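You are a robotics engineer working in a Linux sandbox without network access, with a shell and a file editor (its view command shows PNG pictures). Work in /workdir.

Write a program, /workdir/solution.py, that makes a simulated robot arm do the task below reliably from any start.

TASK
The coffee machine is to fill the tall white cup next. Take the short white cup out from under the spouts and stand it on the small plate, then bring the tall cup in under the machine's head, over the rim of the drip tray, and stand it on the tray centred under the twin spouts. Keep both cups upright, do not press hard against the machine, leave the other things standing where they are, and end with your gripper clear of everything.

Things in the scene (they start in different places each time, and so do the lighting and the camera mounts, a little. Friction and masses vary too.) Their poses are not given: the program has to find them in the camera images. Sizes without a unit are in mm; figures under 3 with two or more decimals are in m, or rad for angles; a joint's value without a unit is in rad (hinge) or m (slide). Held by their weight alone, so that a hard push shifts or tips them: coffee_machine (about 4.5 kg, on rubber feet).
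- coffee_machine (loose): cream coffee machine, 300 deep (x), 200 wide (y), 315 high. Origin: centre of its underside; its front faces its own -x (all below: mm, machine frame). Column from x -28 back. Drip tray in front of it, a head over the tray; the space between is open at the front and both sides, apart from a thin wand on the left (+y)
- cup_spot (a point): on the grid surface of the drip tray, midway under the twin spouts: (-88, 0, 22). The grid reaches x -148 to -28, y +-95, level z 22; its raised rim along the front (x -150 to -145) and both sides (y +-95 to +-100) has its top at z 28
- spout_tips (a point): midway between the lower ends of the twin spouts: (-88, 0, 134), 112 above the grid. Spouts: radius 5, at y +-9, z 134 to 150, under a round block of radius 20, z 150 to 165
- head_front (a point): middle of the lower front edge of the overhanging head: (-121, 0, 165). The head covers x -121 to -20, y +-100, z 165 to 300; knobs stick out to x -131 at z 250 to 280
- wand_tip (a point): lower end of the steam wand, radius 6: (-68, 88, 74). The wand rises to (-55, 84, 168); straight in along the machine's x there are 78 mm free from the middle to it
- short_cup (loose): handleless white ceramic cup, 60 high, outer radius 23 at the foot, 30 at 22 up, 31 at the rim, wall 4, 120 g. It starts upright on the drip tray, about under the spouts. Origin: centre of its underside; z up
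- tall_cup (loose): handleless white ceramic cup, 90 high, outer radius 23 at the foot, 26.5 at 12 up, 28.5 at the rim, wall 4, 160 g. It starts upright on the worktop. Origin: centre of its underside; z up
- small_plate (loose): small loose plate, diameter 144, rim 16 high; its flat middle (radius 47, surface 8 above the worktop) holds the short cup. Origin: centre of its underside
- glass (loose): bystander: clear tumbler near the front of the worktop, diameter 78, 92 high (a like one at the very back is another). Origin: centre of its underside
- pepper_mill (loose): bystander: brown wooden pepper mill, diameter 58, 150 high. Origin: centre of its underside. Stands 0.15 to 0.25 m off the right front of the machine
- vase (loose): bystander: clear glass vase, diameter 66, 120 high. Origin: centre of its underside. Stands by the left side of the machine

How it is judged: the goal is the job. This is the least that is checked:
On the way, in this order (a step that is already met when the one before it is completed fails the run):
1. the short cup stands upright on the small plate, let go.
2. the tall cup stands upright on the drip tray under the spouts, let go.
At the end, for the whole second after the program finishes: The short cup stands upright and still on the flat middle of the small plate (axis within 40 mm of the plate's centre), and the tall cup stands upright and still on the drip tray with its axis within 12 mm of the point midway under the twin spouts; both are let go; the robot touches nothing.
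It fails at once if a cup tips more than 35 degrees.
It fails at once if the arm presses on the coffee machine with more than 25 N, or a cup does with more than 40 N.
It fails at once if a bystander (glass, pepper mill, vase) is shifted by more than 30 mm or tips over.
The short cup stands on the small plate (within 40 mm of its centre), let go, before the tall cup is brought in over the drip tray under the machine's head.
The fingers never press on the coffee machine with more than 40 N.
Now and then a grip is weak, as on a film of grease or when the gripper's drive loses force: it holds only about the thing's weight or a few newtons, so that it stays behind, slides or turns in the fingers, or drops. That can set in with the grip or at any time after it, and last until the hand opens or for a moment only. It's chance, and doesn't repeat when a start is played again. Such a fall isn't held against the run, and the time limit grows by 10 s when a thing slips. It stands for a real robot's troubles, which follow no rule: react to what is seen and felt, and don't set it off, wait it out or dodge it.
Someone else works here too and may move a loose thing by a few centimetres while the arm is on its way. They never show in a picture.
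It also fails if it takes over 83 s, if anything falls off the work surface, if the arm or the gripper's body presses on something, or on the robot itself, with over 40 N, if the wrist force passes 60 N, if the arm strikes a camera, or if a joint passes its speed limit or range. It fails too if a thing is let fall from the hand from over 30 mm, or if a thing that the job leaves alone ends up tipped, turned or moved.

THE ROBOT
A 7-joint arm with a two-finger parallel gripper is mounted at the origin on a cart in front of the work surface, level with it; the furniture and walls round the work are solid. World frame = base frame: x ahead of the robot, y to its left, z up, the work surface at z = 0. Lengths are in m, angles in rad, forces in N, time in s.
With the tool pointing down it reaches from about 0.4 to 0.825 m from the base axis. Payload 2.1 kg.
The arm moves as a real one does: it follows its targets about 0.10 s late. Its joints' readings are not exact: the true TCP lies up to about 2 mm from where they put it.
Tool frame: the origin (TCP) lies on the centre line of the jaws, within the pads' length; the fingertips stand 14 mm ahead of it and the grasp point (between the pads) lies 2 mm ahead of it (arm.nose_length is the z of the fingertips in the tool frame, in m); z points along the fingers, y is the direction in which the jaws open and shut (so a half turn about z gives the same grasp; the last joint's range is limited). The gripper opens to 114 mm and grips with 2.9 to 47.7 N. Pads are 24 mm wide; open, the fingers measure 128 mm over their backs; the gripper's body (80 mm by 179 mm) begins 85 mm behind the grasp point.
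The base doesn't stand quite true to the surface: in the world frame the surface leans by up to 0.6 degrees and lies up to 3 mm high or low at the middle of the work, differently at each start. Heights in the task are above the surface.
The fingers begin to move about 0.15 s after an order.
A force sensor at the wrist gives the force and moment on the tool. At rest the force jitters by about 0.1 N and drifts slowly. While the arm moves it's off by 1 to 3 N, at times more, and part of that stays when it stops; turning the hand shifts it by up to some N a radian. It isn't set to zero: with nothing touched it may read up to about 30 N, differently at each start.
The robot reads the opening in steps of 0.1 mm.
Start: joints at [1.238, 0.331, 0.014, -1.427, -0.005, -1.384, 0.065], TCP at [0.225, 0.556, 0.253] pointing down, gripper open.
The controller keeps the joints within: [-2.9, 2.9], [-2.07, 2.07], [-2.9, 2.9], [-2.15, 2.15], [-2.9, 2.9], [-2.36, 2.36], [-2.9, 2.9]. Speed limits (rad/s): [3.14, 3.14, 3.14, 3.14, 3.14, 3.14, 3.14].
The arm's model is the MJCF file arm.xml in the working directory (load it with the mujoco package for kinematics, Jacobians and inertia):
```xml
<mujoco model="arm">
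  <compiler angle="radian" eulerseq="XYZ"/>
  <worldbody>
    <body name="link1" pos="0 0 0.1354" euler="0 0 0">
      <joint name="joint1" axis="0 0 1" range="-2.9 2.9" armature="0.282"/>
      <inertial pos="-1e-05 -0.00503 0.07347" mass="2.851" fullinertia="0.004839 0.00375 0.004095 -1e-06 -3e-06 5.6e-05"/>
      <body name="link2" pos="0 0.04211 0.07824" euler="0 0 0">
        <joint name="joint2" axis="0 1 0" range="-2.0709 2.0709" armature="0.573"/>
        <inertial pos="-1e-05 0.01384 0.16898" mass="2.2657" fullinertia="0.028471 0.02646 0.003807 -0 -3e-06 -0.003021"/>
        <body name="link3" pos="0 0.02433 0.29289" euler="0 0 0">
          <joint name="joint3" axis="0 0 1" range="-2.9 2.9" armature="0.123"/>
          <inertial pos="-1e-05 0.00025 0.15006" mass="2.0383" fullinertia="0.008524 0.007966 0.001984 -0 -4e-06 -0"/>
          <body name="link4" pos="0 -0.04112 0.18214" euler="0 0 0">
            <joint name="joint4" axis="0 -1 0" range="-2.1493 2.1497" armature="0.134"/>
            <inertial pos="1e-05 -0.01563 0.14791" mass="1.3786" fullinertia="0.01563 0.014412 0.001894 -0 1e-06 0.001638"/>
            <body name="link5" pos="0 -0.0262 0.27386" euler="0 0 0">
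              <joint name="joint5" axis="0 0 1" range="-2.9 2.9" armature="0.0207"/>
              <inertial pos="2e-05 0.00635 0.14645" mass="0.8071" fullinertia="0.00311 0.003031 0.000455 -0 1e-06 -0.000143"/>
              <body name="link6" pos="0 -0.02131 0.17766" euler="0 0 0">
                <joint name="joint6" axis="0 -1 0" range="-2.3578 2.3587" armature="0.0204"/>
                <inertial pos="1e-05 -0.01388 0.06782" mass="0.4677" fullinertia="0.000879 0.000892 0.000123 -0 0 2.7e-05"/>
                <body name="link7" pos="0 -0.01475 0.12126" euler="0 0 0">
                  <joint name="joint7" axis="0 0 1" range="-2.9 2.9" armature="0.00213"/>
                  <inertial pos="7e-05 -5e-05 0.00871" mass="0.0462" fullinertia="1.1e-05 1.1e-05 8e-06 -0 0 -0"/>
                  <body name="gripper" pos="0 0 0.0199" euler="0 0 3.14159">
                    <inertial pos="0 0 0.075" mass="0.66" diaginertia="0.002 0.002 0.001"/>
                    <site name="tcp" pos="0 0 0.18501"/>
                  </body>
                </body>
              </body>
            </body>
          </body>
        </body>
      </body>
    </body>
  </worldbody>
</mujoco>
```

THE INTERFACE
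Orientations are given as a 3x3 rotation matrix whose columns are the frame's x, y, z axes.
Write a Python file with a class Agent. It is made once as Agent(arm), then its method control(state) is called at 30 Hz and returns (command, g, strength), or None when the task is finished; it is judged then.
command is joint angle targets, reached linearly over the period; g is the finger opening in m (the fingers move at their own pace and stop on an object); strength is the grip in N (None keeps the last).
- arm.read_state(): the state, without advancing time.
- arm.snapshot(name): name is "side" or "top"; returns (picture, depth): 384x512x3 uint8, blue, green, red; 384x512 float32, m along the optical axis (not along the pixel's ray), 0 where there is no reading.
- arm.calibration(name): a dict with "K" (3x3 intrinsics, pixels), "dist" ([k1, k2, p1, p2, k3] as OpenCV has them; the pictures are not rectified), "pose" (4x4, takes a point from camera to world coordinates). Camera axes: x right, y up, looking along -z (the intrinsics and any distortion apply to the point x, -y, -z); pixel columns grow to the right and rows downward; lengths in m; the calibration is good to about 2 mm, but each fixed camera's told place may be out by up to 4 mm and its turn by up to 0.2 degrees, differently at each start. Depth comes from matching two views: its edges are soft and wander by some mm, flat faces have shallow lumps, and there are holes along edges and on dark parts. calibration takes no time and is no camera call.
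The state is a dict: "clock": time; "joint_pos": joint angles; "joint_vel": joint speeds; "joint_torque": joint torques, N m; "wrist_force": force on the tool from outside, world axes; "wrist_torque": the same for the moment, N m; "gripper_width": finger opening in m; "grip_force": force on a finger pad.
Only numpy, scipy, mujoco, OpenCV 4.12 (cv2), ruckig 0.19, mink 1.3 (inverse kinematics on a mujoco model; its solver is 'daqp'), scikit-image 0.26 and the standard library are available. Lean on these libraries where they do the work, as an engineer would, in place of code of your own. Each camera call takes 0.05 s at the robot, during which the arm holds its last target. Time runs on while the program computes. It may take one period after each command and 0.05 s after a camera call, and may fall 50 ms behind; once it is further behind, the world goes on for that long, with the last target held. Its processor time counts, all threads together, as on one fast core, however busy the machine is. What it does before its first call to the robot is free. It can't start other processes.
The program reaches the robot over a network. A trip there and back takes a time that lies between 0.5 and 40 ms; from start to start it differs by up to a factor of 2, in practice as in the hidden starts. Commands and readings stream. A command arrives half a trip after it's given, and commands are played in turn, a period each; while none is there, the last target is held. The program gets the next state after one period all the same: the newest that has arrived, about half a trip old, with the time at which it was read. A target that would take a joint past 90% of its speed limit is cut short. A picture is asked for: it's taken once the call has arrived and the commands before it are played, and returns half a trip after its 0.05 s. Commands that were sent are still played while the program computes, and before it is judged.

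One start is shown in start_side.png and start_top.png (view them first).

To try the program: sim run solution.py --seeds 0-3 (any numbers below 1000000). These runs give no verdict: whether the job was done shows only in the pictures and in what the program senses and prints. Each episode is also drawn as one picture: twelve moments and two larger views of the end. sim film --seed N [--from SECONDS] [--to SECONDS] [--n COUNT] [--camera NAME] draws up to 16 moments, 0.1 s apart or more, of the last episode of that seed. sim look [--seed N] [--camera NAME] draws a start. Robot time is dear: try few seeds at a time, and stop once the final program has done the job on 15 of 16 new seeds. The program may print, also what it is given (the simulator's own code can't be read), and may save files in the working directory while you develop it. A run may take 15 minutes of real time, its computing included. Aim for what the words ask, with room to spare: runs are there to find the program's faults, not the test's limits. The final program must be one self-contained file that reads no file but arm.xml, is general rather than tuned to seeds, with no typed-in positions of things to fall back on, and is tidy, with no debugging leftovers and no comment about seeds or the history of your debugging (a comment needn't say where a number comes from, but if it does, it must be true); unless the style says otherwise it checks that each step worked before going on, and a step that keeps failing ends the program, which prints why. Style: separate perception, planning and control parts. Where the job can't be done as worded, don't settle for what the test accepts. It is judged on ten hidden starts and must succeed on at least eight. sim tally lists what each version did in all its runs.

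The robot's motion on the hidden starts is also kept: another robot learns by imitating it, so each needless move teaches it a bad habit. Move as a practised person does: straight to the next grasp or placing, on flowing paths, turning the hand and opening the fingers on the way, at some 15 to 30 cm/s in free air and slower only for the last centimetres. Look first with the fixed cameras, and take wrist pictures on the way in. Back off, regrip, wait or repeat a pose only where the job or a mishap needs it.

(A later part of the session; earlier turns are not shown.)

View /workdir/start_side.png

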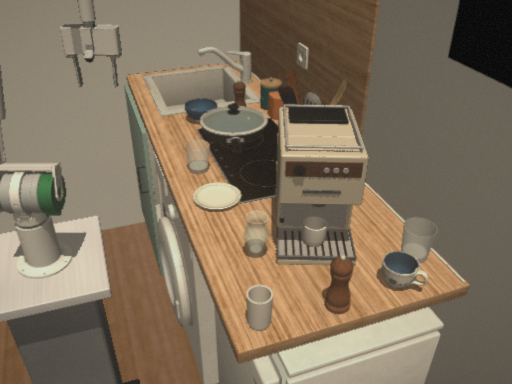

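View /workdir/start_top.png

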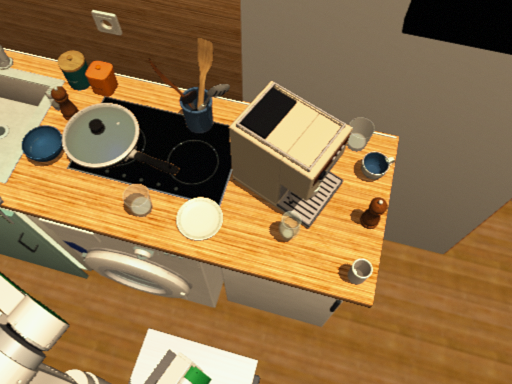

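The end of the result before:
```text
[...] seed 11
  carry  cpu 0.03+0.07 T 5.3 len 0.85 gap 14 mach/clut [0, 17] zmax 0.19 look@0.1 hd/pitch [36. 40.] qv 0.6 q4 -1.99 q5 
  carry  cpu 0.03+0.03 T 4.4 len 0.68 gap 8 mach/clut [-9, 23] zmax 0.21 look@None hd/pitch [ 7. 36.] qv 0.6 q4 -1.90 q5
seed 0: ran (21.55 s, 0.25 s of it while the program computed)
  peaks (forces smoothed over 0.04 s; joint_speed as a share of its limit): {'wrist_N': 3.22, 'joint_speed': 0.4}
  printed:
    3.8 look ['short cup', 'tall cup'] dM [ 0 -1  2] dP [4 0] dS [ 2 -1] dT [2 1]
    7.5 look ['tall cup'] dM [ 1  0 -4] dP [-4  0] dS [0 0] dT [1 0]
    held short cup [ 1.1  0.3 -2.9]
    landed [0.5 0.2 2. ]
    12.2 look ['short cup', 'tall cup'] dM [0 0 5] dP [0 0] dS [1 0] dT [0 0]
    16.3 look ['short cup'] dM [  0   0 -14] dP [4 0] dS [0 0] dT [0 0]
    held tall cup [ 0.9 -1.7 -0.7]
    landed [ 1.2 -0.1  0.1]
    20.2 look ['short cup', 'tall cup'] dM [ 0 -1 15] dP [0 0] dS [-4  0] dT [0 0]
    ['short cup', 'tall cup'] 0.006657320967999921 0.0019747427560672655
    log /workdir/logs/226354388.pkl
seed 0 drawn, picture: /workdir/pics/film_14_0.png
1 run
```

View /workdir/pics/film_14_0.png

```bash
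cd /workdir; cat > dev/dump.py <<'E'
import pickle,sys,numpy as np
np.set_printoptions(precision=1,suppress=True,linewidth=200,floatmode='fixed')
log=pickle.load(open(sys.argv[1],'rb'))[0];a,b=float(sys.argv[2]),float(sys.argv[3]);step=int(sys.argv[4]) if len(sys.argv)>4 else 1
F0=log[0][0]['wrist_force'];M0=log[0][0]['wrist_torque']
for i,(st,c,m,g,h) in enumerate(log):
    if a<=st['clock']<=b and i%step==0:
        v=np.linalg.norm(m[:3]-log[i-1][2][:3])/(st['clock']-log[i-1][0]['clock']+1e-9)
        print('%.2f'%st['clock'],m[:3]*1e3,'cz %.1f v %3.0f'%(c[2]*1e3,v*1e3),'F',st['wrist_force']-F0,'M',(st['wrist_torque']-M0)*100,'w %.1f gf %.1f'%(st['gripper_width']*1e3,st['grip_force']),g,h and h[0])
E
python dev/dump.py logs/226354388.pkl 3.4 10
```

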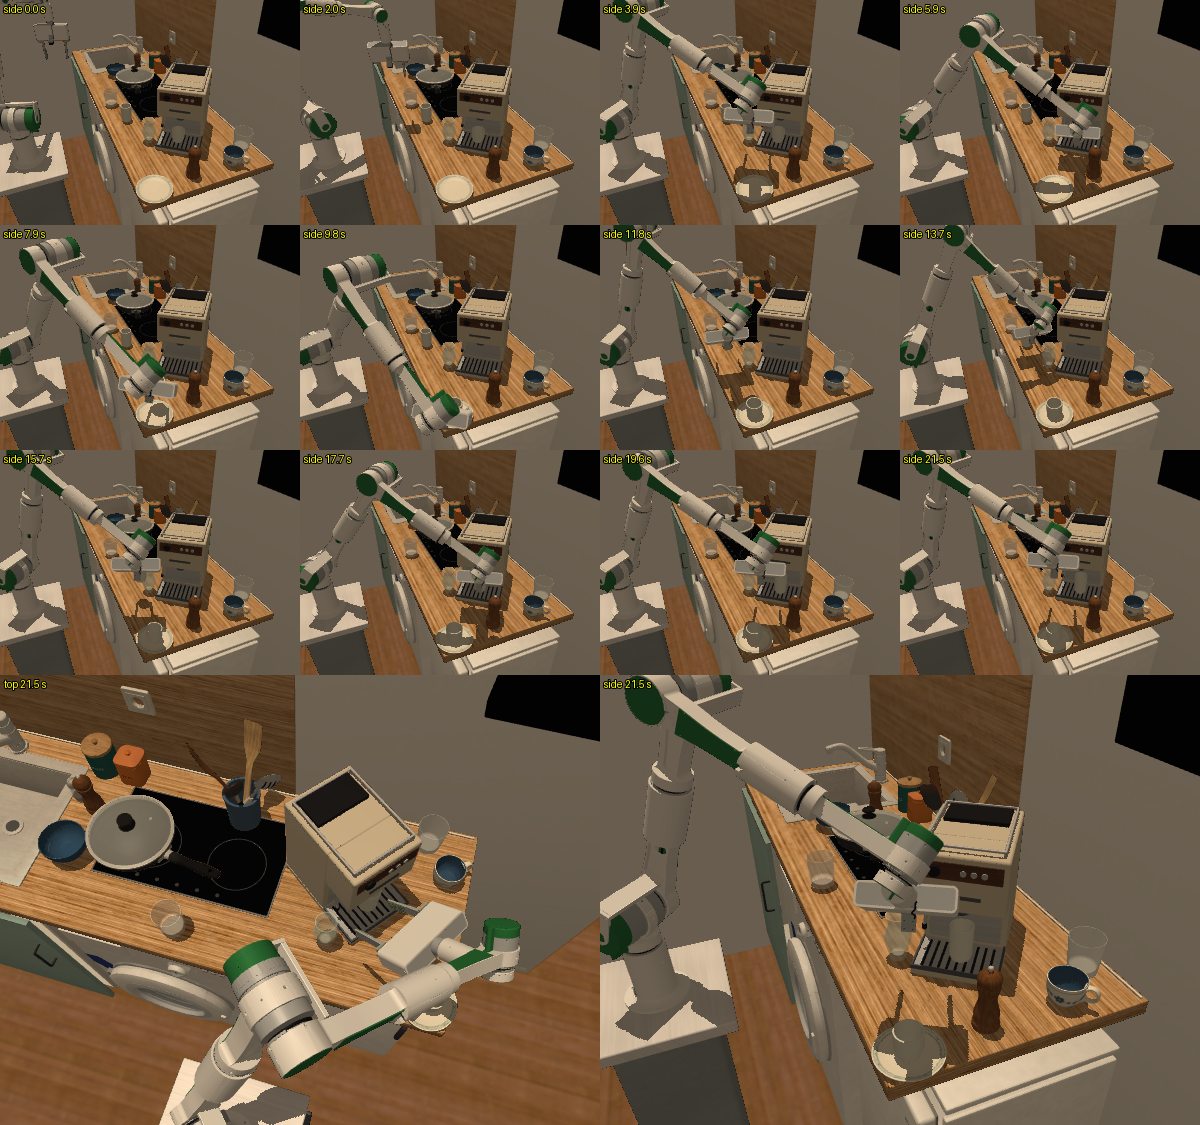

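```text
3.42 [ 497.9 -158.5  172.8] cz 167.5 v 218 F [-0.6 -1.1  2.0] M [-91.8  53.3   1.8] w 100.0 gf 0.0 0.1 None
3.45 [ 502.1 -163.2  170.7] cz 166.3 v 199 F [-0.2 -0.8  2.5] M [-91.4  53.2   3.5] w 100.0 gf 0.0 0.1 None
3.48 [ 506.1 -167.1  168.9] cz 165.3 v 179 F [ 0.0 -0.3  1.6] M [-91.2  54.2   0.8] w 100.0 gf 0.0 0.1 None
3.52 [ 509.9 -170.4  167.2] cz 164.4 v 158 F [ 0.2 -0.6  1.3] M [-93.5  54.6   1.8] w 100.0 gf 0.0 0.1 None
3.55 [ 513.4 -173.0  165.8] cz 163.8 v 138 F [ 0.5 -1.0  1.3] M [-91.9  55.3   1.5] w 100.0 gf 0.0 0.1 None
3.58 [ 516.3 -175.4  164.5] cz 163.3 v 120 F [ 0.2 -0.8  1.7] M [-93.8  55.8   1.2] w 100.0 gf 0.0 0.1 None
3.62 [ 519.0 -177.4  163.7] cz 162.8 v 102 F [-0.2 -1.2  1.2] M [-97.2  58.8   1.8] w 100.0 gf 0.0 0.1 None
3.65 [ 521.5 -178.7  163.1] cz 162.4 v  87 F [-0.2 -0.6  1.6] M [-94.3  56.0   1.8] w 100.0 gf 0.0 0.1 None
3.68 [ 523.7 -179.6  162.7] cz 161.9 v  71 F [ 0.2 -0.5  2.0] M [-92.8  56.1   1.5] w 100.0 gf 0.0 0.1 None
3.85 [ 528.7 -181.7  162.0] cz 161.3 v  33 F [-0.1 -0.8  2.2] M [-93.0  57.9   3.4] w 100.0 gf 0.0 0.1 None
3.88 [ 529.0 -181.6  162.1] cz 160.6 v  10 F [-0.4 -0.7  2.1] M [-93.1  61.3   5.0] w 100.0 gf 0.0 0.1 None
3.92 [ 529.8 -181.6  162.2] cz 159.6 v  25 F [-0.5 -0.2  1.9] M [-92.7  59.5   6.7] w 100.0 gf 0.0 0.1 None
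3.95 [ 531.3 -181.9  161.9] cz 158.4 v  44 F [-0.5 -0.3  2.1] M [-91.6  58.0   6.7] w 100.0 gf 0.0 0.1 None
3.98 [ 533.1 -182.2  161.5] cz 157.1 v  58 F [-0.8 -0.3  2.6] M [-91.5  60.2   6.1] w 100.0 gf 0.0 0.1 None
4.02 [ 535.5 -182.7  160.9] cz 155.4 v  76 F [-0.3  1.1  2.6] M [-88.1  57.3   8.1] w 100.0 gf 0.0 0.1 None
4.05 [ 538.1 -184.5  159.9] cz 153.6 v  98 F [-0.4 -0.2  2.2] M [-91.2  59.3   7.1] w 100.0 gf 0.0 0.1 None
4.08 [ 541.1 -186.8  158.6] cz 151.4 v 120 F [-0.4 -1.0  2.3] M [-95.4  60.6   4.7] w 100.0 gf 0.0 0.1 None
4.12 [ 544.8 -189.1  157.2] cz 149.0 v 138 F [-0.1 -1.0  2.4] M [-94.7  60.0   4.6] w 100.0 gf 0.0 0.1 None
4.15 [ 549.1 -191.5  155.5] cz 146.4 v 157 F [-0.5 -0.6  2.1] M [-94.0  62.7   6.6] w 100.0 gf 0.0 0.1 None
4.18 [ 554.1 -194.0  153.6] cz 143.5 v 177 F [-0.4 -1.3  2.3] M [-95.7  61.6   5.3] w 100.0 gf 0.0 0.1 None
4.22 [ 559.6 -196.7  151.5] cz 140.5 v 194 F [ 0.0 -1.1  2.9] M [-97.0  60.2   3.7] w 100.0 gf 0.0 0.1 None
4.25 [ 565.4 -199.4  149.0] cz 137.4 v 207 F [ 0.1 -1.1  2.8] M [-97.8  60.3   3.3] w 100.0 gf 0.0 0.1 None
4.28 [ 571.3 -202.1  146.2] cz 134.0 v 211 F [-0.0 -0.8  2.2] M [-99.9  59.9   2.9] w 100.0 gf 0.0 0.1 None
4.32 [ 576.9 -204.8  143.3] cz 130.4 v 206 F [ 0.0 -0.6  2.2] M [-100.9   62.9    3.5] w 100.0 gf 0.0 0.1 None
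4.35 [ 582.1 -207.2  140.0] cz 126.2 v 198 F [ 0.3 -2.0  1.5] M [-106.0   61.3   -0.7] w 100.0 gf 0.0 0.1 None
4.38 [ 586.7 -208.6  136.7] cz 121.8 v 174 F [-1.3 -0.7  2.1] M [-103.3   64.7    4.0] w 100.0 gf 0.0 0.1 None
4.42 [ 591.5 -209.3  133.1] cz 117.2 v 180 F [-0.6 -0.9  2.4] M [-101.1   63.3   -0.2] w 100.0 gf 0.0 0.1 None
4.45 [ 596.3 -209.3  129.4] cz 112.7 v 183 F [ 0.1 -0.9  1.9] M [-104.5   61.9    1.8] w 100.0 gf 0.0 0.1 None
4.48 [ 601.0 -208.5  125.3] cz 108.3 v 189 F [-0.5 -0.7  2.1] M [-103.1   64.5    5.2] w 100.0 gf 0.0 0.1 None
4.52 [ 605.9 -206.8  121.1] cz 104.3 v 199 F [-0.2 -1.2  2.0] M [-102.7   64.3    4.3] w 100.0 gf 0.0 0.1 None
4.55 [ 610.9 -204.3  116.8] cz 100.5 v 210 F [ 0.3 -0.7  1.7] M [-105.5   64.7    4.0] w 100.0 gf 0.0 0.1 None
4.58 [ 615.8 -201.0  112.7] cz 96.9 v 220 F [-0.0 -1.5  2.1] M [-105.1   63.0    3.5] w 100.0 gf 0.0 0.1 None
4.62 [ 620.4 -197.4  108.5] cz 93.5 v 214 F [ 0.1 -1.1  2.1] M [-101.9   63.0    3.8] w 100.0 gf 0.0 0.1 None
4.65 [ 624.4 -193.8  104.4] cz 90.4 v 204 F [ 0.3 -0.9  1.6] M [-104.7   64.4    3.0] w 100.0 gf 0.0 0.1 None
4.68 [ 628.3 -190.3  100.9] cz 87.5 v 189 F [ 0.2 -0.8  2.8] M [-94.9  60.7   2.8] w 100.0 gf 0.0 0.1 None
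4.72 [ 631.3 -188.3   97.1] cz 84.8 v 155 F [ 0.0 -0.9  2.2] M [-104.3   63.2    4.5] w 100.0 gf 0.0 0.1 None
4.75 [ 633.9 -186.6   93.7] cz 82.2 v 139 F [-0.3 -1.5  2.4] M [-105.6   64.6    1.6] w 100.0 gf 0.0 0.1 None
4.78 [ 636.3 -184.8   90.5] cz 79.6 v 131 F [-0.4 -1.1  1.9] M [-103.5   63.6    4.9] w 100.0 gf 0.0 0.1 None
4.82 [ 638.6 -182.9   87.7] cz 77.2 v 123 F [ 0.2 -0.8  1.9] M [-103.6   60.5    2.3] w 100.0 gf 0.0 0.1 None
4.85 [ 640.6 -181.1   85.0] cz 74.7 v 114 F [ 0.1 -1.2  1.9] M [-103.0   62.7    4.5] w 100.0 gf 0.0 0.1 None
4.88 [ 642.4 -179.6   82.4] cz 72.2 v 106 F [ 0.1 -1.0  2.5] M [-100.6   61.1    3.8] w 100.0 gf 0.0 0.1 None
4.92 [ 644.1 -178.1   79.9] cz 69.8 v 102 F [ 0.3 -0.7  2.4] M [-100.6   61.8    3.1] w 100.0 gf 0.0 0.1 None
4.95 [ 645.8 -176.6   77.4] cz 67.4 v 100 F [ 0.1 -0.7  2.1] M [-102.3   62.1    4.3] w 100.0 gf 0.0 0.1 None
4.98 [ 647.4 -175.0   75.0] cz 65.1 v  99 F [ 0.4 -1.0  2.6] M [-103.2   62.9    3.9] w 100.0 gf 0.0 0.1 None
5.02 [ 648.9 -173.5   72.5] cz 63.3 v  98 F [ 0.1 -1.0  2.2] M [-102.8   62.2    3.7] w 100.0 gf 0.0 0.1 None
5.05 [ 650.4 -171.9   70.1] cz 61.9 v  97 F [-0.1 -0.9  2.1] M [-101.7   63.6    3.7] w 100.0 gf 0.0 0.1 None
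5.08 [ 651.8 -170.4   67.8] cz 61.0 v  93 F [-0.1 -0.7  1.8] M [-103.9   63.6    5.2] w 100.0 gf 0.0 0.1 None
5.12 [ 653.0 -168.9   65.7] cz 60.4 v  84 F [-0.4 -0.7  1.9] M [-102.9   63.0    3.4] w 100.0 gf 0.0 0.1 None
5.15 [ 654.1 -167.7   64.0] cz 60.2 v  72 F [-0.8 -0.9  1.7] M [-101.3   63.4    5.5] w 100.0 gf 0.0 0.1 None
5.18 [ 654.9 -166.8   62.6] cz 60.0 v  55 F [-0.2 -1.1  1.9] M [-101.5   62.6    3.8] w 100.0 gf 0.0 0.1 None
5.22 [ 655.5 -166.1   61.6] cz 60.0 v  39 F [ 0.2 -0.9  2.4] M [-100.9   62.9    3.0] w 100.0 gf 0.0 0.1 None
5.25 [ 655.8 -165.8   61.0] cz 60.0 v  25 F [-0.1 -1.2  2.1] M [-102.2   63.7    4.3] w 100.0 gf 0.0 0.0 None
5.28 [ 656.1 -165.6   60.6] cz 60.0 v  14 F [ 0.1 -0.8  2.0] M [-103.1   64.6    3.3] w 100.0 gf 0.0 0.0 None
5.32 [ 656.2 -165.5   60.5] cz 60.0 v   6 F [ 0.0 -0.7  1.9] M [-101.8   63.1    3.3] w 100.0 gf 0.0 0.0 None
5.35 [ 656.3 -165.6   60.4] cz 60.0 v   3 F [ 0.0 -0.5  2.3] M [-101.3   62.5    4.0] w 100.0 gf 0.0 0.0 None
5.38 [ 656.3 -165.6   60.4] cz 60.0 v   2 F [ 0.0 -0.6  2.3] M [-102.6   62.9    4.6] w 100.0 gf 0.0 0.0 None
5.42 [ 656.3 -165.6   60.4] cz 60.0 v   1 F [-0.1 -0.6  2.1] M [-101.3   62.4    4.8] w 100.0 gf 0.0 0.0 None
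5.45 [ 656.3 -165.6   60.4] cz 60.0 v   1 F [-0.1 -0.7  2.3] M [-103.4   62.8    3.5] w 98.5 gf 0.0 0.0 None
5.48 [ 656.3 -165.6   60.4] cz 60.0 v   1 F [-0.0 -0.7  2.2] M [-101.6   63.5    3.6] w 95.5 gf 0.0 0.0 None
5.52 [ 656.3 -165.7   60.4] cz 60.0 v   2 F [-0.1 -0.9  2.3] M [-102.2   62.7    4.2] w 91.6 gf 0.0 0.0 None
5.55 [ 656.3 -165.7   60.4] cz 60.0 v   1 F [-0.0 -0.8  2.4] M [-101.2   62.5    2.5] w 87.5 gf 0.0 0.0 None
5.58 [ 656.3 -165.8   60.4] cz 60.0 v   2 F [-0.1 -0.8  2.2] M [-104.1   63.4    3.2] w 83.2 gf 0.0 0.0 None
5.62 [ 656.2 -165.8   60.4] cz 60.0 v   2 F [-0.2 -0.7  2.3] M [-101.9   63.4    3.5] w 78.8 gf 0.0 0.0 None
5.65 [ 656.2 -165.9   60.4] cz 60.0 v   1 F [-0.3 -0.7  2.3] M [-102.7   61.5    3.3] w 74.4 gf 0.0 0.0 None
5.68 [ 656.2 -165.9   60.4] cz 60.0 v   0 F [-0.0 -0.7  2.3] M [-102.7   62.7    4.4] w 69.9 gf 0.0 0.0 None
5.72 [ 656.0 -165.7   60.4] cz 60.0 v   8 F [-0.4 -0.4  2.1] M [-96.0  66.9  12.1] w 65.3 gf 0.3 0.0 None
5.75 [ 656.5 -165.9   60.4] cz 60.1 v  17 F [ 1.3 -0.9  2.0] M [-104.9   57.1   -3.4] w 61.7 gf 25.2 0.0 s
5.78 [ 656.4 -166.0   60.4] cz 60.4 v   4 F [ 0.3 -0.9  2.3] M [-102.1   59.4    0.7] w 61.6 gf 25.0 0.0 s
5.82 [ 656.3 -165.9   60.4] cz 61.0 v   3 F [-0.2 -0.5  2.5] M [-96.1  60.4   5.2] w 61.6 gf 25.0 0.0 s
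5.85 [ 656.3 -165.9   60.4] cz 62.0 v   0 F [-0.4 -0.6  2.3] M [-99.1  66.3   7.7] w 61.6 gf 25.0 0.0 s
5.88 [ 656.3 -165.9   60.4] cz 63.6 v   0 F [-0.2 -0.5  2.4] M [-99.5  62.1   6.6] w 61.6 gf 25.0 0.0 s
5.92 [ 656.3 -165.9   60.4] cz 65.6 v   0 F [-0.1 -0.5  2.3] M [-98.5  63.2   6.6] w 61.6 gf 25.0 0.0 s
5.95 [ 656.3 -165.9   60.4] cz 67.9 v   0 F [ 0.1 -0.7  2.0] M [-105.7   63.6    2.7] w 61.6 gf 25.0 0.0 s
5.98 [ 656.1 -165.8   60.4] cz 70.1 v   6 F [ 0.5 -0.5  1.7] M [-110.4   59.5   -2.6] w 61.6 gf 25.0 0.0 s
6.02 [ 655.2 -165.7   60.6] cz 72.0 v  27 F [-0.4 -0.4 -0.1] M [-127.6   79.2    5.2] w 61.6 gf 25.0 0.0 s
6.05 [ 654.7 -165.5   62.0] cz 73.7 v  44 F [-0.5 -0.5  0.1] M [-123.7   81.6    5.2] w 61.6 gf 25.0 0.0 s
6.08 [ 654.6 -165.6   64.4] cz 75.4 v  72 F [ 0.4 -0.1  0.0] M [-125.5   73.3    0.5] w 61.6 gf 25.0 0.0 s
6.12 [ 653.8 -165.8   67.1] cz 77.2 v  86 F [ 0.6 -0.2  0.9] M [-116.2   68.7    0.1] w 61.6 gf 25.0 0.0 s
6.15 [ 652.0 -166.6   69.6] cz 79.3 v  93 F [ 0.6 -0.0  1.3] M [-117.4   70.7   -1.0] w 61.6 gf 25.0 0.0 s
6.18 [ 649.5 -167.8   71.7] cz 81.8 v 108 F [ 0.5 -0.5  1.2] M [-119.5   68.8    0.3] w 61.6 gf 25.0 0.0 s
6.22 [ 646.2 -169.5   73.8] cz 84.8 v 128 F [ 0.4 -1.3  0.9] M [-122.2   70.9    1.2] w 61.6 gf 25.0 0.0 s
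6.25 [ 642.2 -171.5   75.9] cz 88.5 v 147 F [-0.0 -0.5  0.8] M [-121.6   70.7    2.0] w 61.6 gf 25.0 0.0 s
6.28 [ 637.7 -173.9   78.2] cz 92.7 v 168 F [-0.3 -0.5  0.6] M [-123.1   72.1    1.7] w 61.6 gf 25.0 0.0 s
6.32 [ 632.7 -176.5   80.9] cz 97.3 v 188 F [-0.3 -0.9  0.9] M [-122.9   74.5    2.7] w 61.6 gf 25.0 0.0 s
6.35 [ 627.2 -179.4   84.1] cz 102.2 v 208 F [-0.0 -0.7  0.9] M [-123.0   75.0    3.0] w 61.6 gf 25.0 0.0 s
6.38 [ 621.5 -182.5   87.9] cz 107.2 v 226 F [-0.0 -0.9  0.4] M [-122.3   74.3    4.1] w 61.6 gf 25.0 0.0 s
6.42 [ 615.6 -185.7   92.2] cz 111.9 v 240 F [-0.9 -0.3 -0.1] M [-125.0   76.2    4.5] w 61.6 gf 25.0 0.0 s
6.45 [ 609.5 -189.1   96.9] cz 116.3 v 251 F [-0.2 -0.3  0.5] M [-119.2   74.7    4.2] w 61.6 gf 25.0 0.0 s
6.48 [ 603.6 -192.6  101.9] cz 120.0 v 253 F [-0.8 -1.1  0.7] M [-122.7   75.5    5.9] w 61.6 gf 25.0 0.0 s
6.52 [ 598.0 -196.0  106.9] cz 123.0 v 249 F [-1.0 -1.2  0.4] M [-120.6   75.3    4.7] w 61.6 gf 25.0 0.0 s
6.55 [ 592.6 -199.5  111.7] cz 125.5 v 241 F [-1.1 -1.2  0.8] M [-117.8   75.5    5.3] w 61.6 gf 25.0 0.0 s
6.58 [ 587.6 -203.2  116.1] cz 127.5 v 229 F [-0.8 -1.0  1.2] M [-116.5   74.6    7.5] w 61.6 gf 25.0 0.0 s
6.62 [ 582.8 -206.8  119.8] cz 129.0 v 211 F [-0.5 -0.6  1.2] M [-121.4   77.0    4.3] w 61.6 gf 25.0 0.0 s
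6.65 [ 578.4 -210.0  122.9] cz 130.1 v 190 F [ 0.2 -1.0  1.1] M [-118.1   75.7    5.9] w 61.6 gf 25.0 0.0 s
6.68 [ 574.4 -212.9  125.6] cz 131.0 v 167 F [ 0.5 -1.0  1.4] M [-117.6   75.8    5.0] w 61.6 gf 25.0 0.0 s
6.72 [ 570.8 -215.5  127.8] cz 131.5 v 150 F [ 0.6 -0.6  2.0] M [-110.0   67.3    3.9] w 61.6 gf 25.0 0.0 s
6.75 [ 566.9 -218.6  129.2] cz 131.8 v 155 F [-0.2 -1.0  1.3] M [-119.2   77.0    4.0] w 61.6 gf 25.0 0.0 s
6.78 [ 563.0 -221.8  130.7] cz 131.9 v 157 F [0.5 0.7 1.3] M [-103.3   65.7    5.5] w 61.6 gf 25.0 0.0 s
6.82 [ 558.4 -227.1  131.5] cz 131.7 v 214 F [ 0.8 -0.1  1.0] M [-111.6   71.3    4.6] w 61.6 gf 25.0 0.0 s
6.85 [ 553.0 -233.6  131.7] cz 131.5 v 254 F [ 1.2 -0.6  1.8] M [-119.4   71.3    1.7] w 61.6 gf 25.0 0.0 s
6.88 [ 547.1 -240.3  131.7] cz 131.2 v 266 F [ 1.0 -0.6  1.6] M [-120.3   74.7    1.2] w 61.6 gf 25.0 0.0 s
6.92 [ 541.1 -247.1  131.8] cz 130.8 v 272 F [-0.8 -0.4  1.1] M [-121.5   77.5    5.5] w 61.6 gf 25.0 0.0 s
6.95 [ 535.2 -254.1  132.3] cz 130.4 v 277 F [-0.7 -0.3  1.5] M [-115.8   79.4    9.0] w 61.6 gf 25.0 0.0 s
6.98 [ 529.7 -261.6  132.5] cz 130.0 v 279 F [ 0.0 -0.6  1.2] M [-118.9   79.2    7.1] w 61.6 gf 25.0 0.0 s
7.02 [ 524.4 -269.1  132.5] cz 129.6 v 275 F [-0.0 -0.8  1.2] M [-119.3   77.7    3.8] w 61.6 gf 25.0 0.0 s
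7.05 [ 519.2 -276.5  132.3] cz 129.2 v 272 F [-0.0 -1.1  1.4] M [-118.4   80.1    7.2] w 61.6 gf 25.0 0.0 s
7.08 [ 514.1 -283.8  132.0] cz 128.8 v 268 F [ 0.2 -0.7  1.3] M [-117.8   77.8    4.4] w 61.6 gf 25.0 0.0 s
7.12 [ 508.9 -291.0  131.2] cz 128.5 v 265 F [-0.4 -0.7  1.0] M [-123.7   84.6    2.8] w 61.6 gf 25.0 0.0 s
7.15 [ 504.1 -297.4  130.7] cz 128.2 v 242 F [-0.0 -1.0  2.3] M [-115.5   82.3    3.8] w 61.6 gf 25.0 0.0 s
7.18 [ 500.1 -303.0  130.1] cz 127.9 v 207 F [-1.3 -1.3  1.0] M [-123.9   90.4    8.8] w 61.6 gf 25.0 0.0 s
7.22 [ 497.5 -307.1  129.8] cz 127.7 v 146 F [-0.5 -0.8  0.7] M [-120.8   85.5    5.8] w 61.6 gf 25.0 0.0 s
7.25 [ 495.4 -310.4  129.6] cz 127.5 v 118 F [-0.2 -1.0  0.3] M [-118.6   84.2    7.0] w 61.6 gf 25.0 0.0 s
7.28 [ 493.6 -313.4  129.2] cz 127.4 v 105 F [ 0.1 -1.1  0.7] M [-117.8   83.7    5.5] w 61.6 gf 25.0 0.0 s
7.32 [ 492.1 -315.9  128.7] cz 127.3 v  88 F [ 0.0 -1.0  0.8] M [-120.8   83.7    6.5] w 61.6 gf 25.0 0.0 s
7.35 [ 490.9 -317.8  128.4] cz 127.1 v  70 F [ 0.2 -1.0  1.1] M [-118.0   84.1    6.1] w 61.6 gf 25.0 0.0 s
7.52 [ 489.9 -320.5  127.5] cz 126.9 v  18 F [ 0.1 -0.9  0.8] M [-119.5   84.3    6.2] w 61.6 gf 25.0 0.0 s
7.55 [ 490.6 -319.7  127.7] cz 126.7 v  33 F [-0.0 -0.7  0.7] M [-118.9   84.2    8.2] w 61.6 gf 25.0 0.0 s
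7.58 [ 491.8 -318.6  128.0] cz 126.5 v  49 F [ 1.3 -0.2  1.3] M [-106.1   68.7    1.9] w 61.6 gf 25.0 0.0 s
7.62 [ 492.0 -318.1  127.6] cz 126.1 v  21 F [-0.0 -0.6 -0.0] M [-126.1   88.3    8.6] w 61.6 gf 25.0 0.0 s
7.65 [ 492.2 -318.0  128.1] cz 125.7 v  15 F [1.7 0.9 1.7] M [-97.3  64.3   3.1] w 61.6 gf 25.0 0.0 s
7.68 [ 490.7 -320.2  127.5] cz 125.1 v  82 F [ 0.0 -0.3  0.9] M [-116.2   82.0    5.0] w 61.6 gf 25.0 0.0 s
7.72 [ 488.6 -323.1  127.0] cz 124.5 v 109 F [ 0.4 -0.2  0.6] M [-117.9   79.7    5.6] w 61.6 gf 25.0 0.0 s
7.75 [ 486.3 -326.3  126.6] cz 123.7 v 119 F [ 0.0 -0.3  1.0] M [-115.7   82.0    5.2] w 61.6 gf 25.0 0.0 s
7.78 [ 483.7 -330.0  126.2] cz 122.8 v 134 F [0.8 0.4 0.7] M [-113.4   78.9    7.2] w 61.6 gf 25.0 0.0 s
7.82 [ 480.6 -334.3  125.7] cz 121.8 v 160 F [0.8 0.1 0.9] M [-112.1   79.3    6.5] w 61.6 gf 25.0 0.0 s
7.85 [ 476.9 -339.3  125.0] cz 120.6 v 189 F [ 1.1 -0.1  1.2] M [-112.9   80.7    5.8] w 61.6 gf 25.0 0.0 s
7.88 [ 472.6 -344.9  124.1] cz 119.4 v 213 F [0.4 0.1 1.6] M [-114.1   82.9    4.8] w 61.6 gf 25.0 0.0 s
7.92 [ 468.0 -350.9  123.0] cz 118.1 v 229 F [0.1 0.7 1.5] M [-115.5   83.3    7.3] w 61.6 gf 25.0 0.0 s
7.95 [ 463.3 -357.0  121.8] cz 116.6 v 235 F [-0.3 -0.5  1.4] M [-114.4   86.1    8.4] w 61.6 gf 25.0 0.0 s
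7.98 [ 458.6 -363.0  120.6] cz 114.9 v 230 F [-0.6 -1.0  0.9] M [-114.9   84.8    6.7] w 61.6 gf 25.0 0.0 s
8.02 [ 454.2 -368.8  119.3] cz 113.0 v 223 F [ 0.0 -1.3  0.8] M [-114.3   87.2    5.4] w 61.6 gf 25.0 0.0 s
8.05 [ 449.7 -374.5  117.7] cz 110.8 v 222 F [ 0.2 -0.7  0.7] M [-113.1   82.0    3.5] w 61.6 gf 25.0 0.0 s
8.08 [ 445.2 -379.6  115.7] cz 108.2 v 215 F [-0.3 -0.8  0.9] M [-118.4   93.8   10.4] w 61.6 gf 25.0 0.0 s
8.12 [ 441.8 -383.5  113.8] cz 105.1 v 164 F [-1.8 -1.8  1.4] M [-120.4   96.3   12.6] w 61.6 gf 25.0 0.0 s
8.15 [ 440.3 -385.7  111.9] cz 101.5 v  98 F [-1.0 -2.2  0.7] M [-126.6   94.6    6.9] w 61.6 gf 25.0 0.0 s
8.18 [ 439.8 -386.4  110.2] cz 97.3 v  58 F [ 0.2 -0.9  1.5] M [-111.6   83.5    4.3] w 61.6 gf 25.0 0.0 s
8.22 [ 439.6 -386.8  107.8] cz 92.7 v  73 F [-0.7 -0.5  1.5] M [-111.9   88.4    9.6] w 61.6 gf 25.0 0.0 s
8.25 [ 440.0 -387.1  104.8] cz 87.9 v  90 F [-0.3 -1.4  1.2] M [-114.3   92.3    9.9] w 61.6 gf 25.0 0.0 s
8.28 [ 441.0 -387.3  101.6] cz 83.3 v 100 F [ 0.0 -0.9  1.1] M [-115.9   89.0    8.4] w 61.6 gf 25.0 0.0 s
8.32 [ 442.4 -386.9   98.1] cz 78.9 v 114 F [-0.1 -1.5  1.6] M [-113.1   86.4    6.7] w 61.6 gf 25.0 0.0 s
8.35 [ 444.0 -386.1   94.2] cz 74.8 v 130 F [ 0.7 -1.6  2.1] M [-108.4   74.1   -0.8] w 61.6 gf 25.0 0.0 s
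8.38 [ 444.5 -385.1   89.3] cz 71.0 v 149 F [-0.5 -1.1  1.4] M [-115.7   88.8    9.0] w 61.6 gf 25.0 0.0 s
8.42 [ 445.2 -384.0   84.8] cz 67.5 v 140 F [ 0.5 -0.3  1.2] M [-110.0   82.9    8.2] w 61.6 gf 25.0 0.0 s
8.45 [ 445.2 -383.7   80.3] cz 64.1 v 135 F [ 0.2 -0.4  1.3] M [-112.3   81.7    5.8] w 61.6 gf 25.0 0.0 s
8.48 [ 444.6 -383.8   75.8] cz 61.0 v 137 F [-0.2 -1.2  1.0] M [-120.1   90.5    9.0] w 61.6 gf 25.0 0.0 s
8.52 [ 444.4 -383.8   71.9] cz 58.2 v 117 F [-0.3 -0.6  0.8] M [-114.6   87.2    8.6] w 61.6 gf 25.0 0.0 s
8.55 [ 444.2 -383.9   68.2] cz 56.0 v 111 F [ 0.1 -0.9  0.7] M [-117.1   88.4   10.4] w 61.6 gf 25.0 0.0 s
8.58 [ 444.0 -384.0   64.8] cz 54.3 v 103 F [ 0.2 -0.8  0.2] M [-116.2   87.4    8.2] w 61.6 gf 25.0 0.0 s
8.62 [ 443.9 -383.9   61.7] cz 53.1 v  93 F [ 0.1 -1.6  0.4] M [-116.9   90.2    7.0] w 61.6 gf 25.0 0.0 s
8.65 [ 443.7 -383.9   58.9] cz 52.2 v  83 F [ 0.2 -1.5  0.3] M [-115.2   87.9    8.6] w 61.6 gf 25.0 0.0 s
8.68 [ 443.6 -383.9   56.6] cz 51.5 v  69 F [ 0.1 -1.0  0.2] M [-117.1   90.2    7.1] w 61.6 gf 25.0 0.0 s
8.72 [ 443.5 -383.8   54.9] cz 50.8 v  53 F [ 0.4 -0.9  0.9] M [-115.8   88.4    8.7] w 61.6 gf 25.0 0.0 s
8.75 [ 443.4 -383.9   53.6] cz 50.2 v  39 F [ 0.5 -0.6  0.6] M [-115.1   87.2    8.5] w 61.6 gf 25.0 0.0 s
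8.78 [ 443.3 -384.0   52.6] cz 49.5 v  30 F [ 0.6 -0.7  0.8] M [-115.4   89.0    8.8] w 61.6 gf 25.0 0.0 s
8.82 [ 443.3 -384.1   51.8] cz 48.8 v  23 F [-0.0 -0.5  0.6] M [-114.7   88.1    8.4] w 61.6 gf 25.0 0.0 s
8.85 [ 443.3 -384.1   51.1] cz 48.2 v  21 F [ 0.0 -0.6  0.8] M [-114.4   87.3    7.8] w 61.6 gf 25.0 0.0 s
8.88 [ 443.2 -384.2   50.5] cz 47.5 v  20 F [ 0.1 -0.7  0.8] M [-114.0   87.6    8.6] w 61.6 gf 25.0 0.0 s
8.92 [ 443.2 -384.2   49.8] cz 46.8 v  20 F [ 0.0 -0.9  1.1] M [-114.9   87.6    7.0] w 61.6 gf 25.0 0.0 s
8.95 [ 443.1 -384.3   49.1] cz 46.2 v  20 F [-0.4 -1.1  0.9] M [-114.5   86.3    8.6] w 61.6 gf 25.0 0.0 s
8.98 [ 443.1 -384.2   48.5] cz 45.5 v  20 F [-0.1 -1.1  1.3] M [-115.6   86.6    7.9] w 61.6 gf 25.0 0.0 s
9.02 [ 443.2 -384.1   48.1] cz 44.8 v  12 F [-0.5 -1.1  2.6] M [-97.3  74.9  11.9] w 61.6 gf 25.0 0.0 s
9.05 [ 443.4 -383.9   48.0] cz 48.0 v   7 F [-0.7 -1.4  4.1] M [-77.0  65.5  14.0] w 61.6 gf 25.0 0.1 None
9.08 [ 443.4 -384.0   47.9] cz 48.0 v   5 F [-0.9 -1.1  5.2] M [-63.5  55.6  17.7] w 61.6 gf 25.0 0.1 None
9.12 [ 443.3 -384.1   47.5] cz 48.0 v  13 F [-0.4 -0.9  4.2] M [-64.6  54.1  16.8] w 61.6 gf 25.0 0.1 None
9.15 [ 443.2 -384.3   47.4] cz 48.0 v   5 F [ 0.2 -0.4  3.4] M [-79.2  62.9  12.6] w 61.6 gf 25.0 0.1 None
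9.18 [ 443.3 -384.3   47.4] cz 48.0 v   2 F [-0.4 -1.2  4.0] M [-81.0  62.8  12.6] w 61.6 gf 25.0 0.1 None
9.22 [ 443.3 -384.3   47.4] cz 48.0 v   0 F [-0.1 -0.9  3.7] M [-80.7  64.1  13.5] w 61.6 gf 25.0 0.1 None
9.25 [ 443.3 -384.4   47.3] cz 48.0 v   4 F [ 0.2 -0.5  3.1] M [-91.3  70.0  10.6] w 63.0 gf 0.0 0.1 None
9.28 [ 443.2 -384.4   47.2] cz 48.0 v   5 F [ 0.2 -1.0  2.5] M [-99.6  75.2   7.6] w 66.1 gf 0.0 0.1 None
9.32 [ 443.3 -384.3   47.2] cz 48.0 v   4 F [ 0.1 -0.7  2.4] M [-94.4  73.6   9.8] w 69.9 gf 0.0 0.1 None
9.35 [ 443.4 -384.2   47.2] cz 48.1 v   5 F [ 0.9 -0.9  2.4] M [-95.5  72.5   5.5] w 74.0 gf 0.0 0.1 None
9.38 [ 443.4 -384.1   47.2] cz 48.2 v   6 F [ 0.2 -0.6  2.0] M [-98.8  76.4  10.2] w 78.3 gf 0.0 0.1 None
9.42 [ 443.6 -384.0   47.3] cz 48.6 v   8 F [ 0.5 -1.0  2.3] M [-98.4  70.9   6.1] w 82.8 gf 0.0 0.1 None
9.45 [ 443.6 -383.8   47.3] cz 49.2 v   7 F [-0.1 -0.8  2.2] M [-97.4  74.1   9.1] w 87.2 gf 0.0 0.1 None
9.48 [ 443.7 -383.6   47.3] cz 50.0 v   8 F [ 0.5 -1.0  2.1] M [-97.2  73.2   6.9] w 91.6 gf 0.0 0.1 None
9.52 [ 443.7 -383.2   47.5] cz 51.3 v  10 F [ 0.1 -1.1  2.0] M [-99.9  72.9   7.8] w 95.7 gf 0.0 0.1 None
9.55 [ 443.7 -382.8   47.7] cz 52.9 v  15 F [ 0.4 -1.0  2.2] M [-97.5  72.1   5.5] w 97.9 gf 0.0 0.1 None
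9.58 [ 443.3 -382.2   47.9] cz 55.0 v  23 F [ 0.3 -0.6  1.9] M [-98.2  74.6   8.7] w 98.9 gf 0.0 0.1 None
9.62 [ 442.5 -382.2   48.5] cz 57.4 v  30 F [ 1.2 -0.1  2.1] M [-96.2  70.8   5.6] w 99.5 gf 0.0 0.1 None
9.65 [ 441.0 -383.6   49.3] cz 60.1 v  66 F [ 0.5 -1.0  2.1] M [-97.6  74.5   8.2] w 99.7 gf 0.0 0.1 None
9.68 [ 439.4 -385.7   50.7] cz 63.2 v  90 F [ 0.8 -0.7  1.8] M [-99.5  73.3   6.0] w 99.8 gf 0.0 0.1 None
9.72 [ 437.5 -388.3   52.7] cz 66.5 v 113 F [ 0.1 -0.5  1.4] M [-98.9  72.6   9.3] w 99.9 gf 0.0 0.1 None
9.75 [ 435.4 -391.5   55.2] cz 69.7 v 137 F [ 0.3 -0.9  1.9] M [-98.2  73.4   7.7] w 99.9 gf 0.0 0.1 None
9.78 [ 432.9 -395.2   58.2] cz 72.7 v 161 F [ 0.4 -0.5  1.9] M [-99.6  73.3   7.3] w 99.9 gf 0.0 0.1 None
9.82 [ 430.1 -399.3   61.4] cz 75.4 v 178 F [ 0.6 -0.4  1.8] M [-97.8  71.4   6.8] w 99.9 gf 0.0 0.1 None
9.85 [ 427.1 -403.6   64.8] cz 77.7 v 188 F [ 0.2 -0.7  2.6] M [-98.0  74.2   8.4] w 100.0 gf 0.0 0.1 None
9.88 [ 424.0 -407.9   68.2] cz 79.7 v 188 F [-0.2 -1.2  2.1] M [-98.2  73.2   8.6] w 100.0 gf 0.0 0.1 None
9.92 [ 421.0 -412.1   71.4] cz 81.5 v 181 F [ 0.2 -0.5  2.1] M [-98.4  71.9   7.2] w 100.0 gf 0.0 0.1 None
9.95 [ 418.1 -416.0   74.3] cz 83.4 v 172 F [ 0.0 -0.7  2.1] M [-98.0  72.8   6.7] w 100.0 gf 0.0 0.1 None
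9.98 [ 415.1 -419.7   76.8] cz 85.3 v 161 F [-0.3 -0.5  2.0] M [-97.3  71.0   5.8] w 100.0 gf 0.0 0.1 None
```

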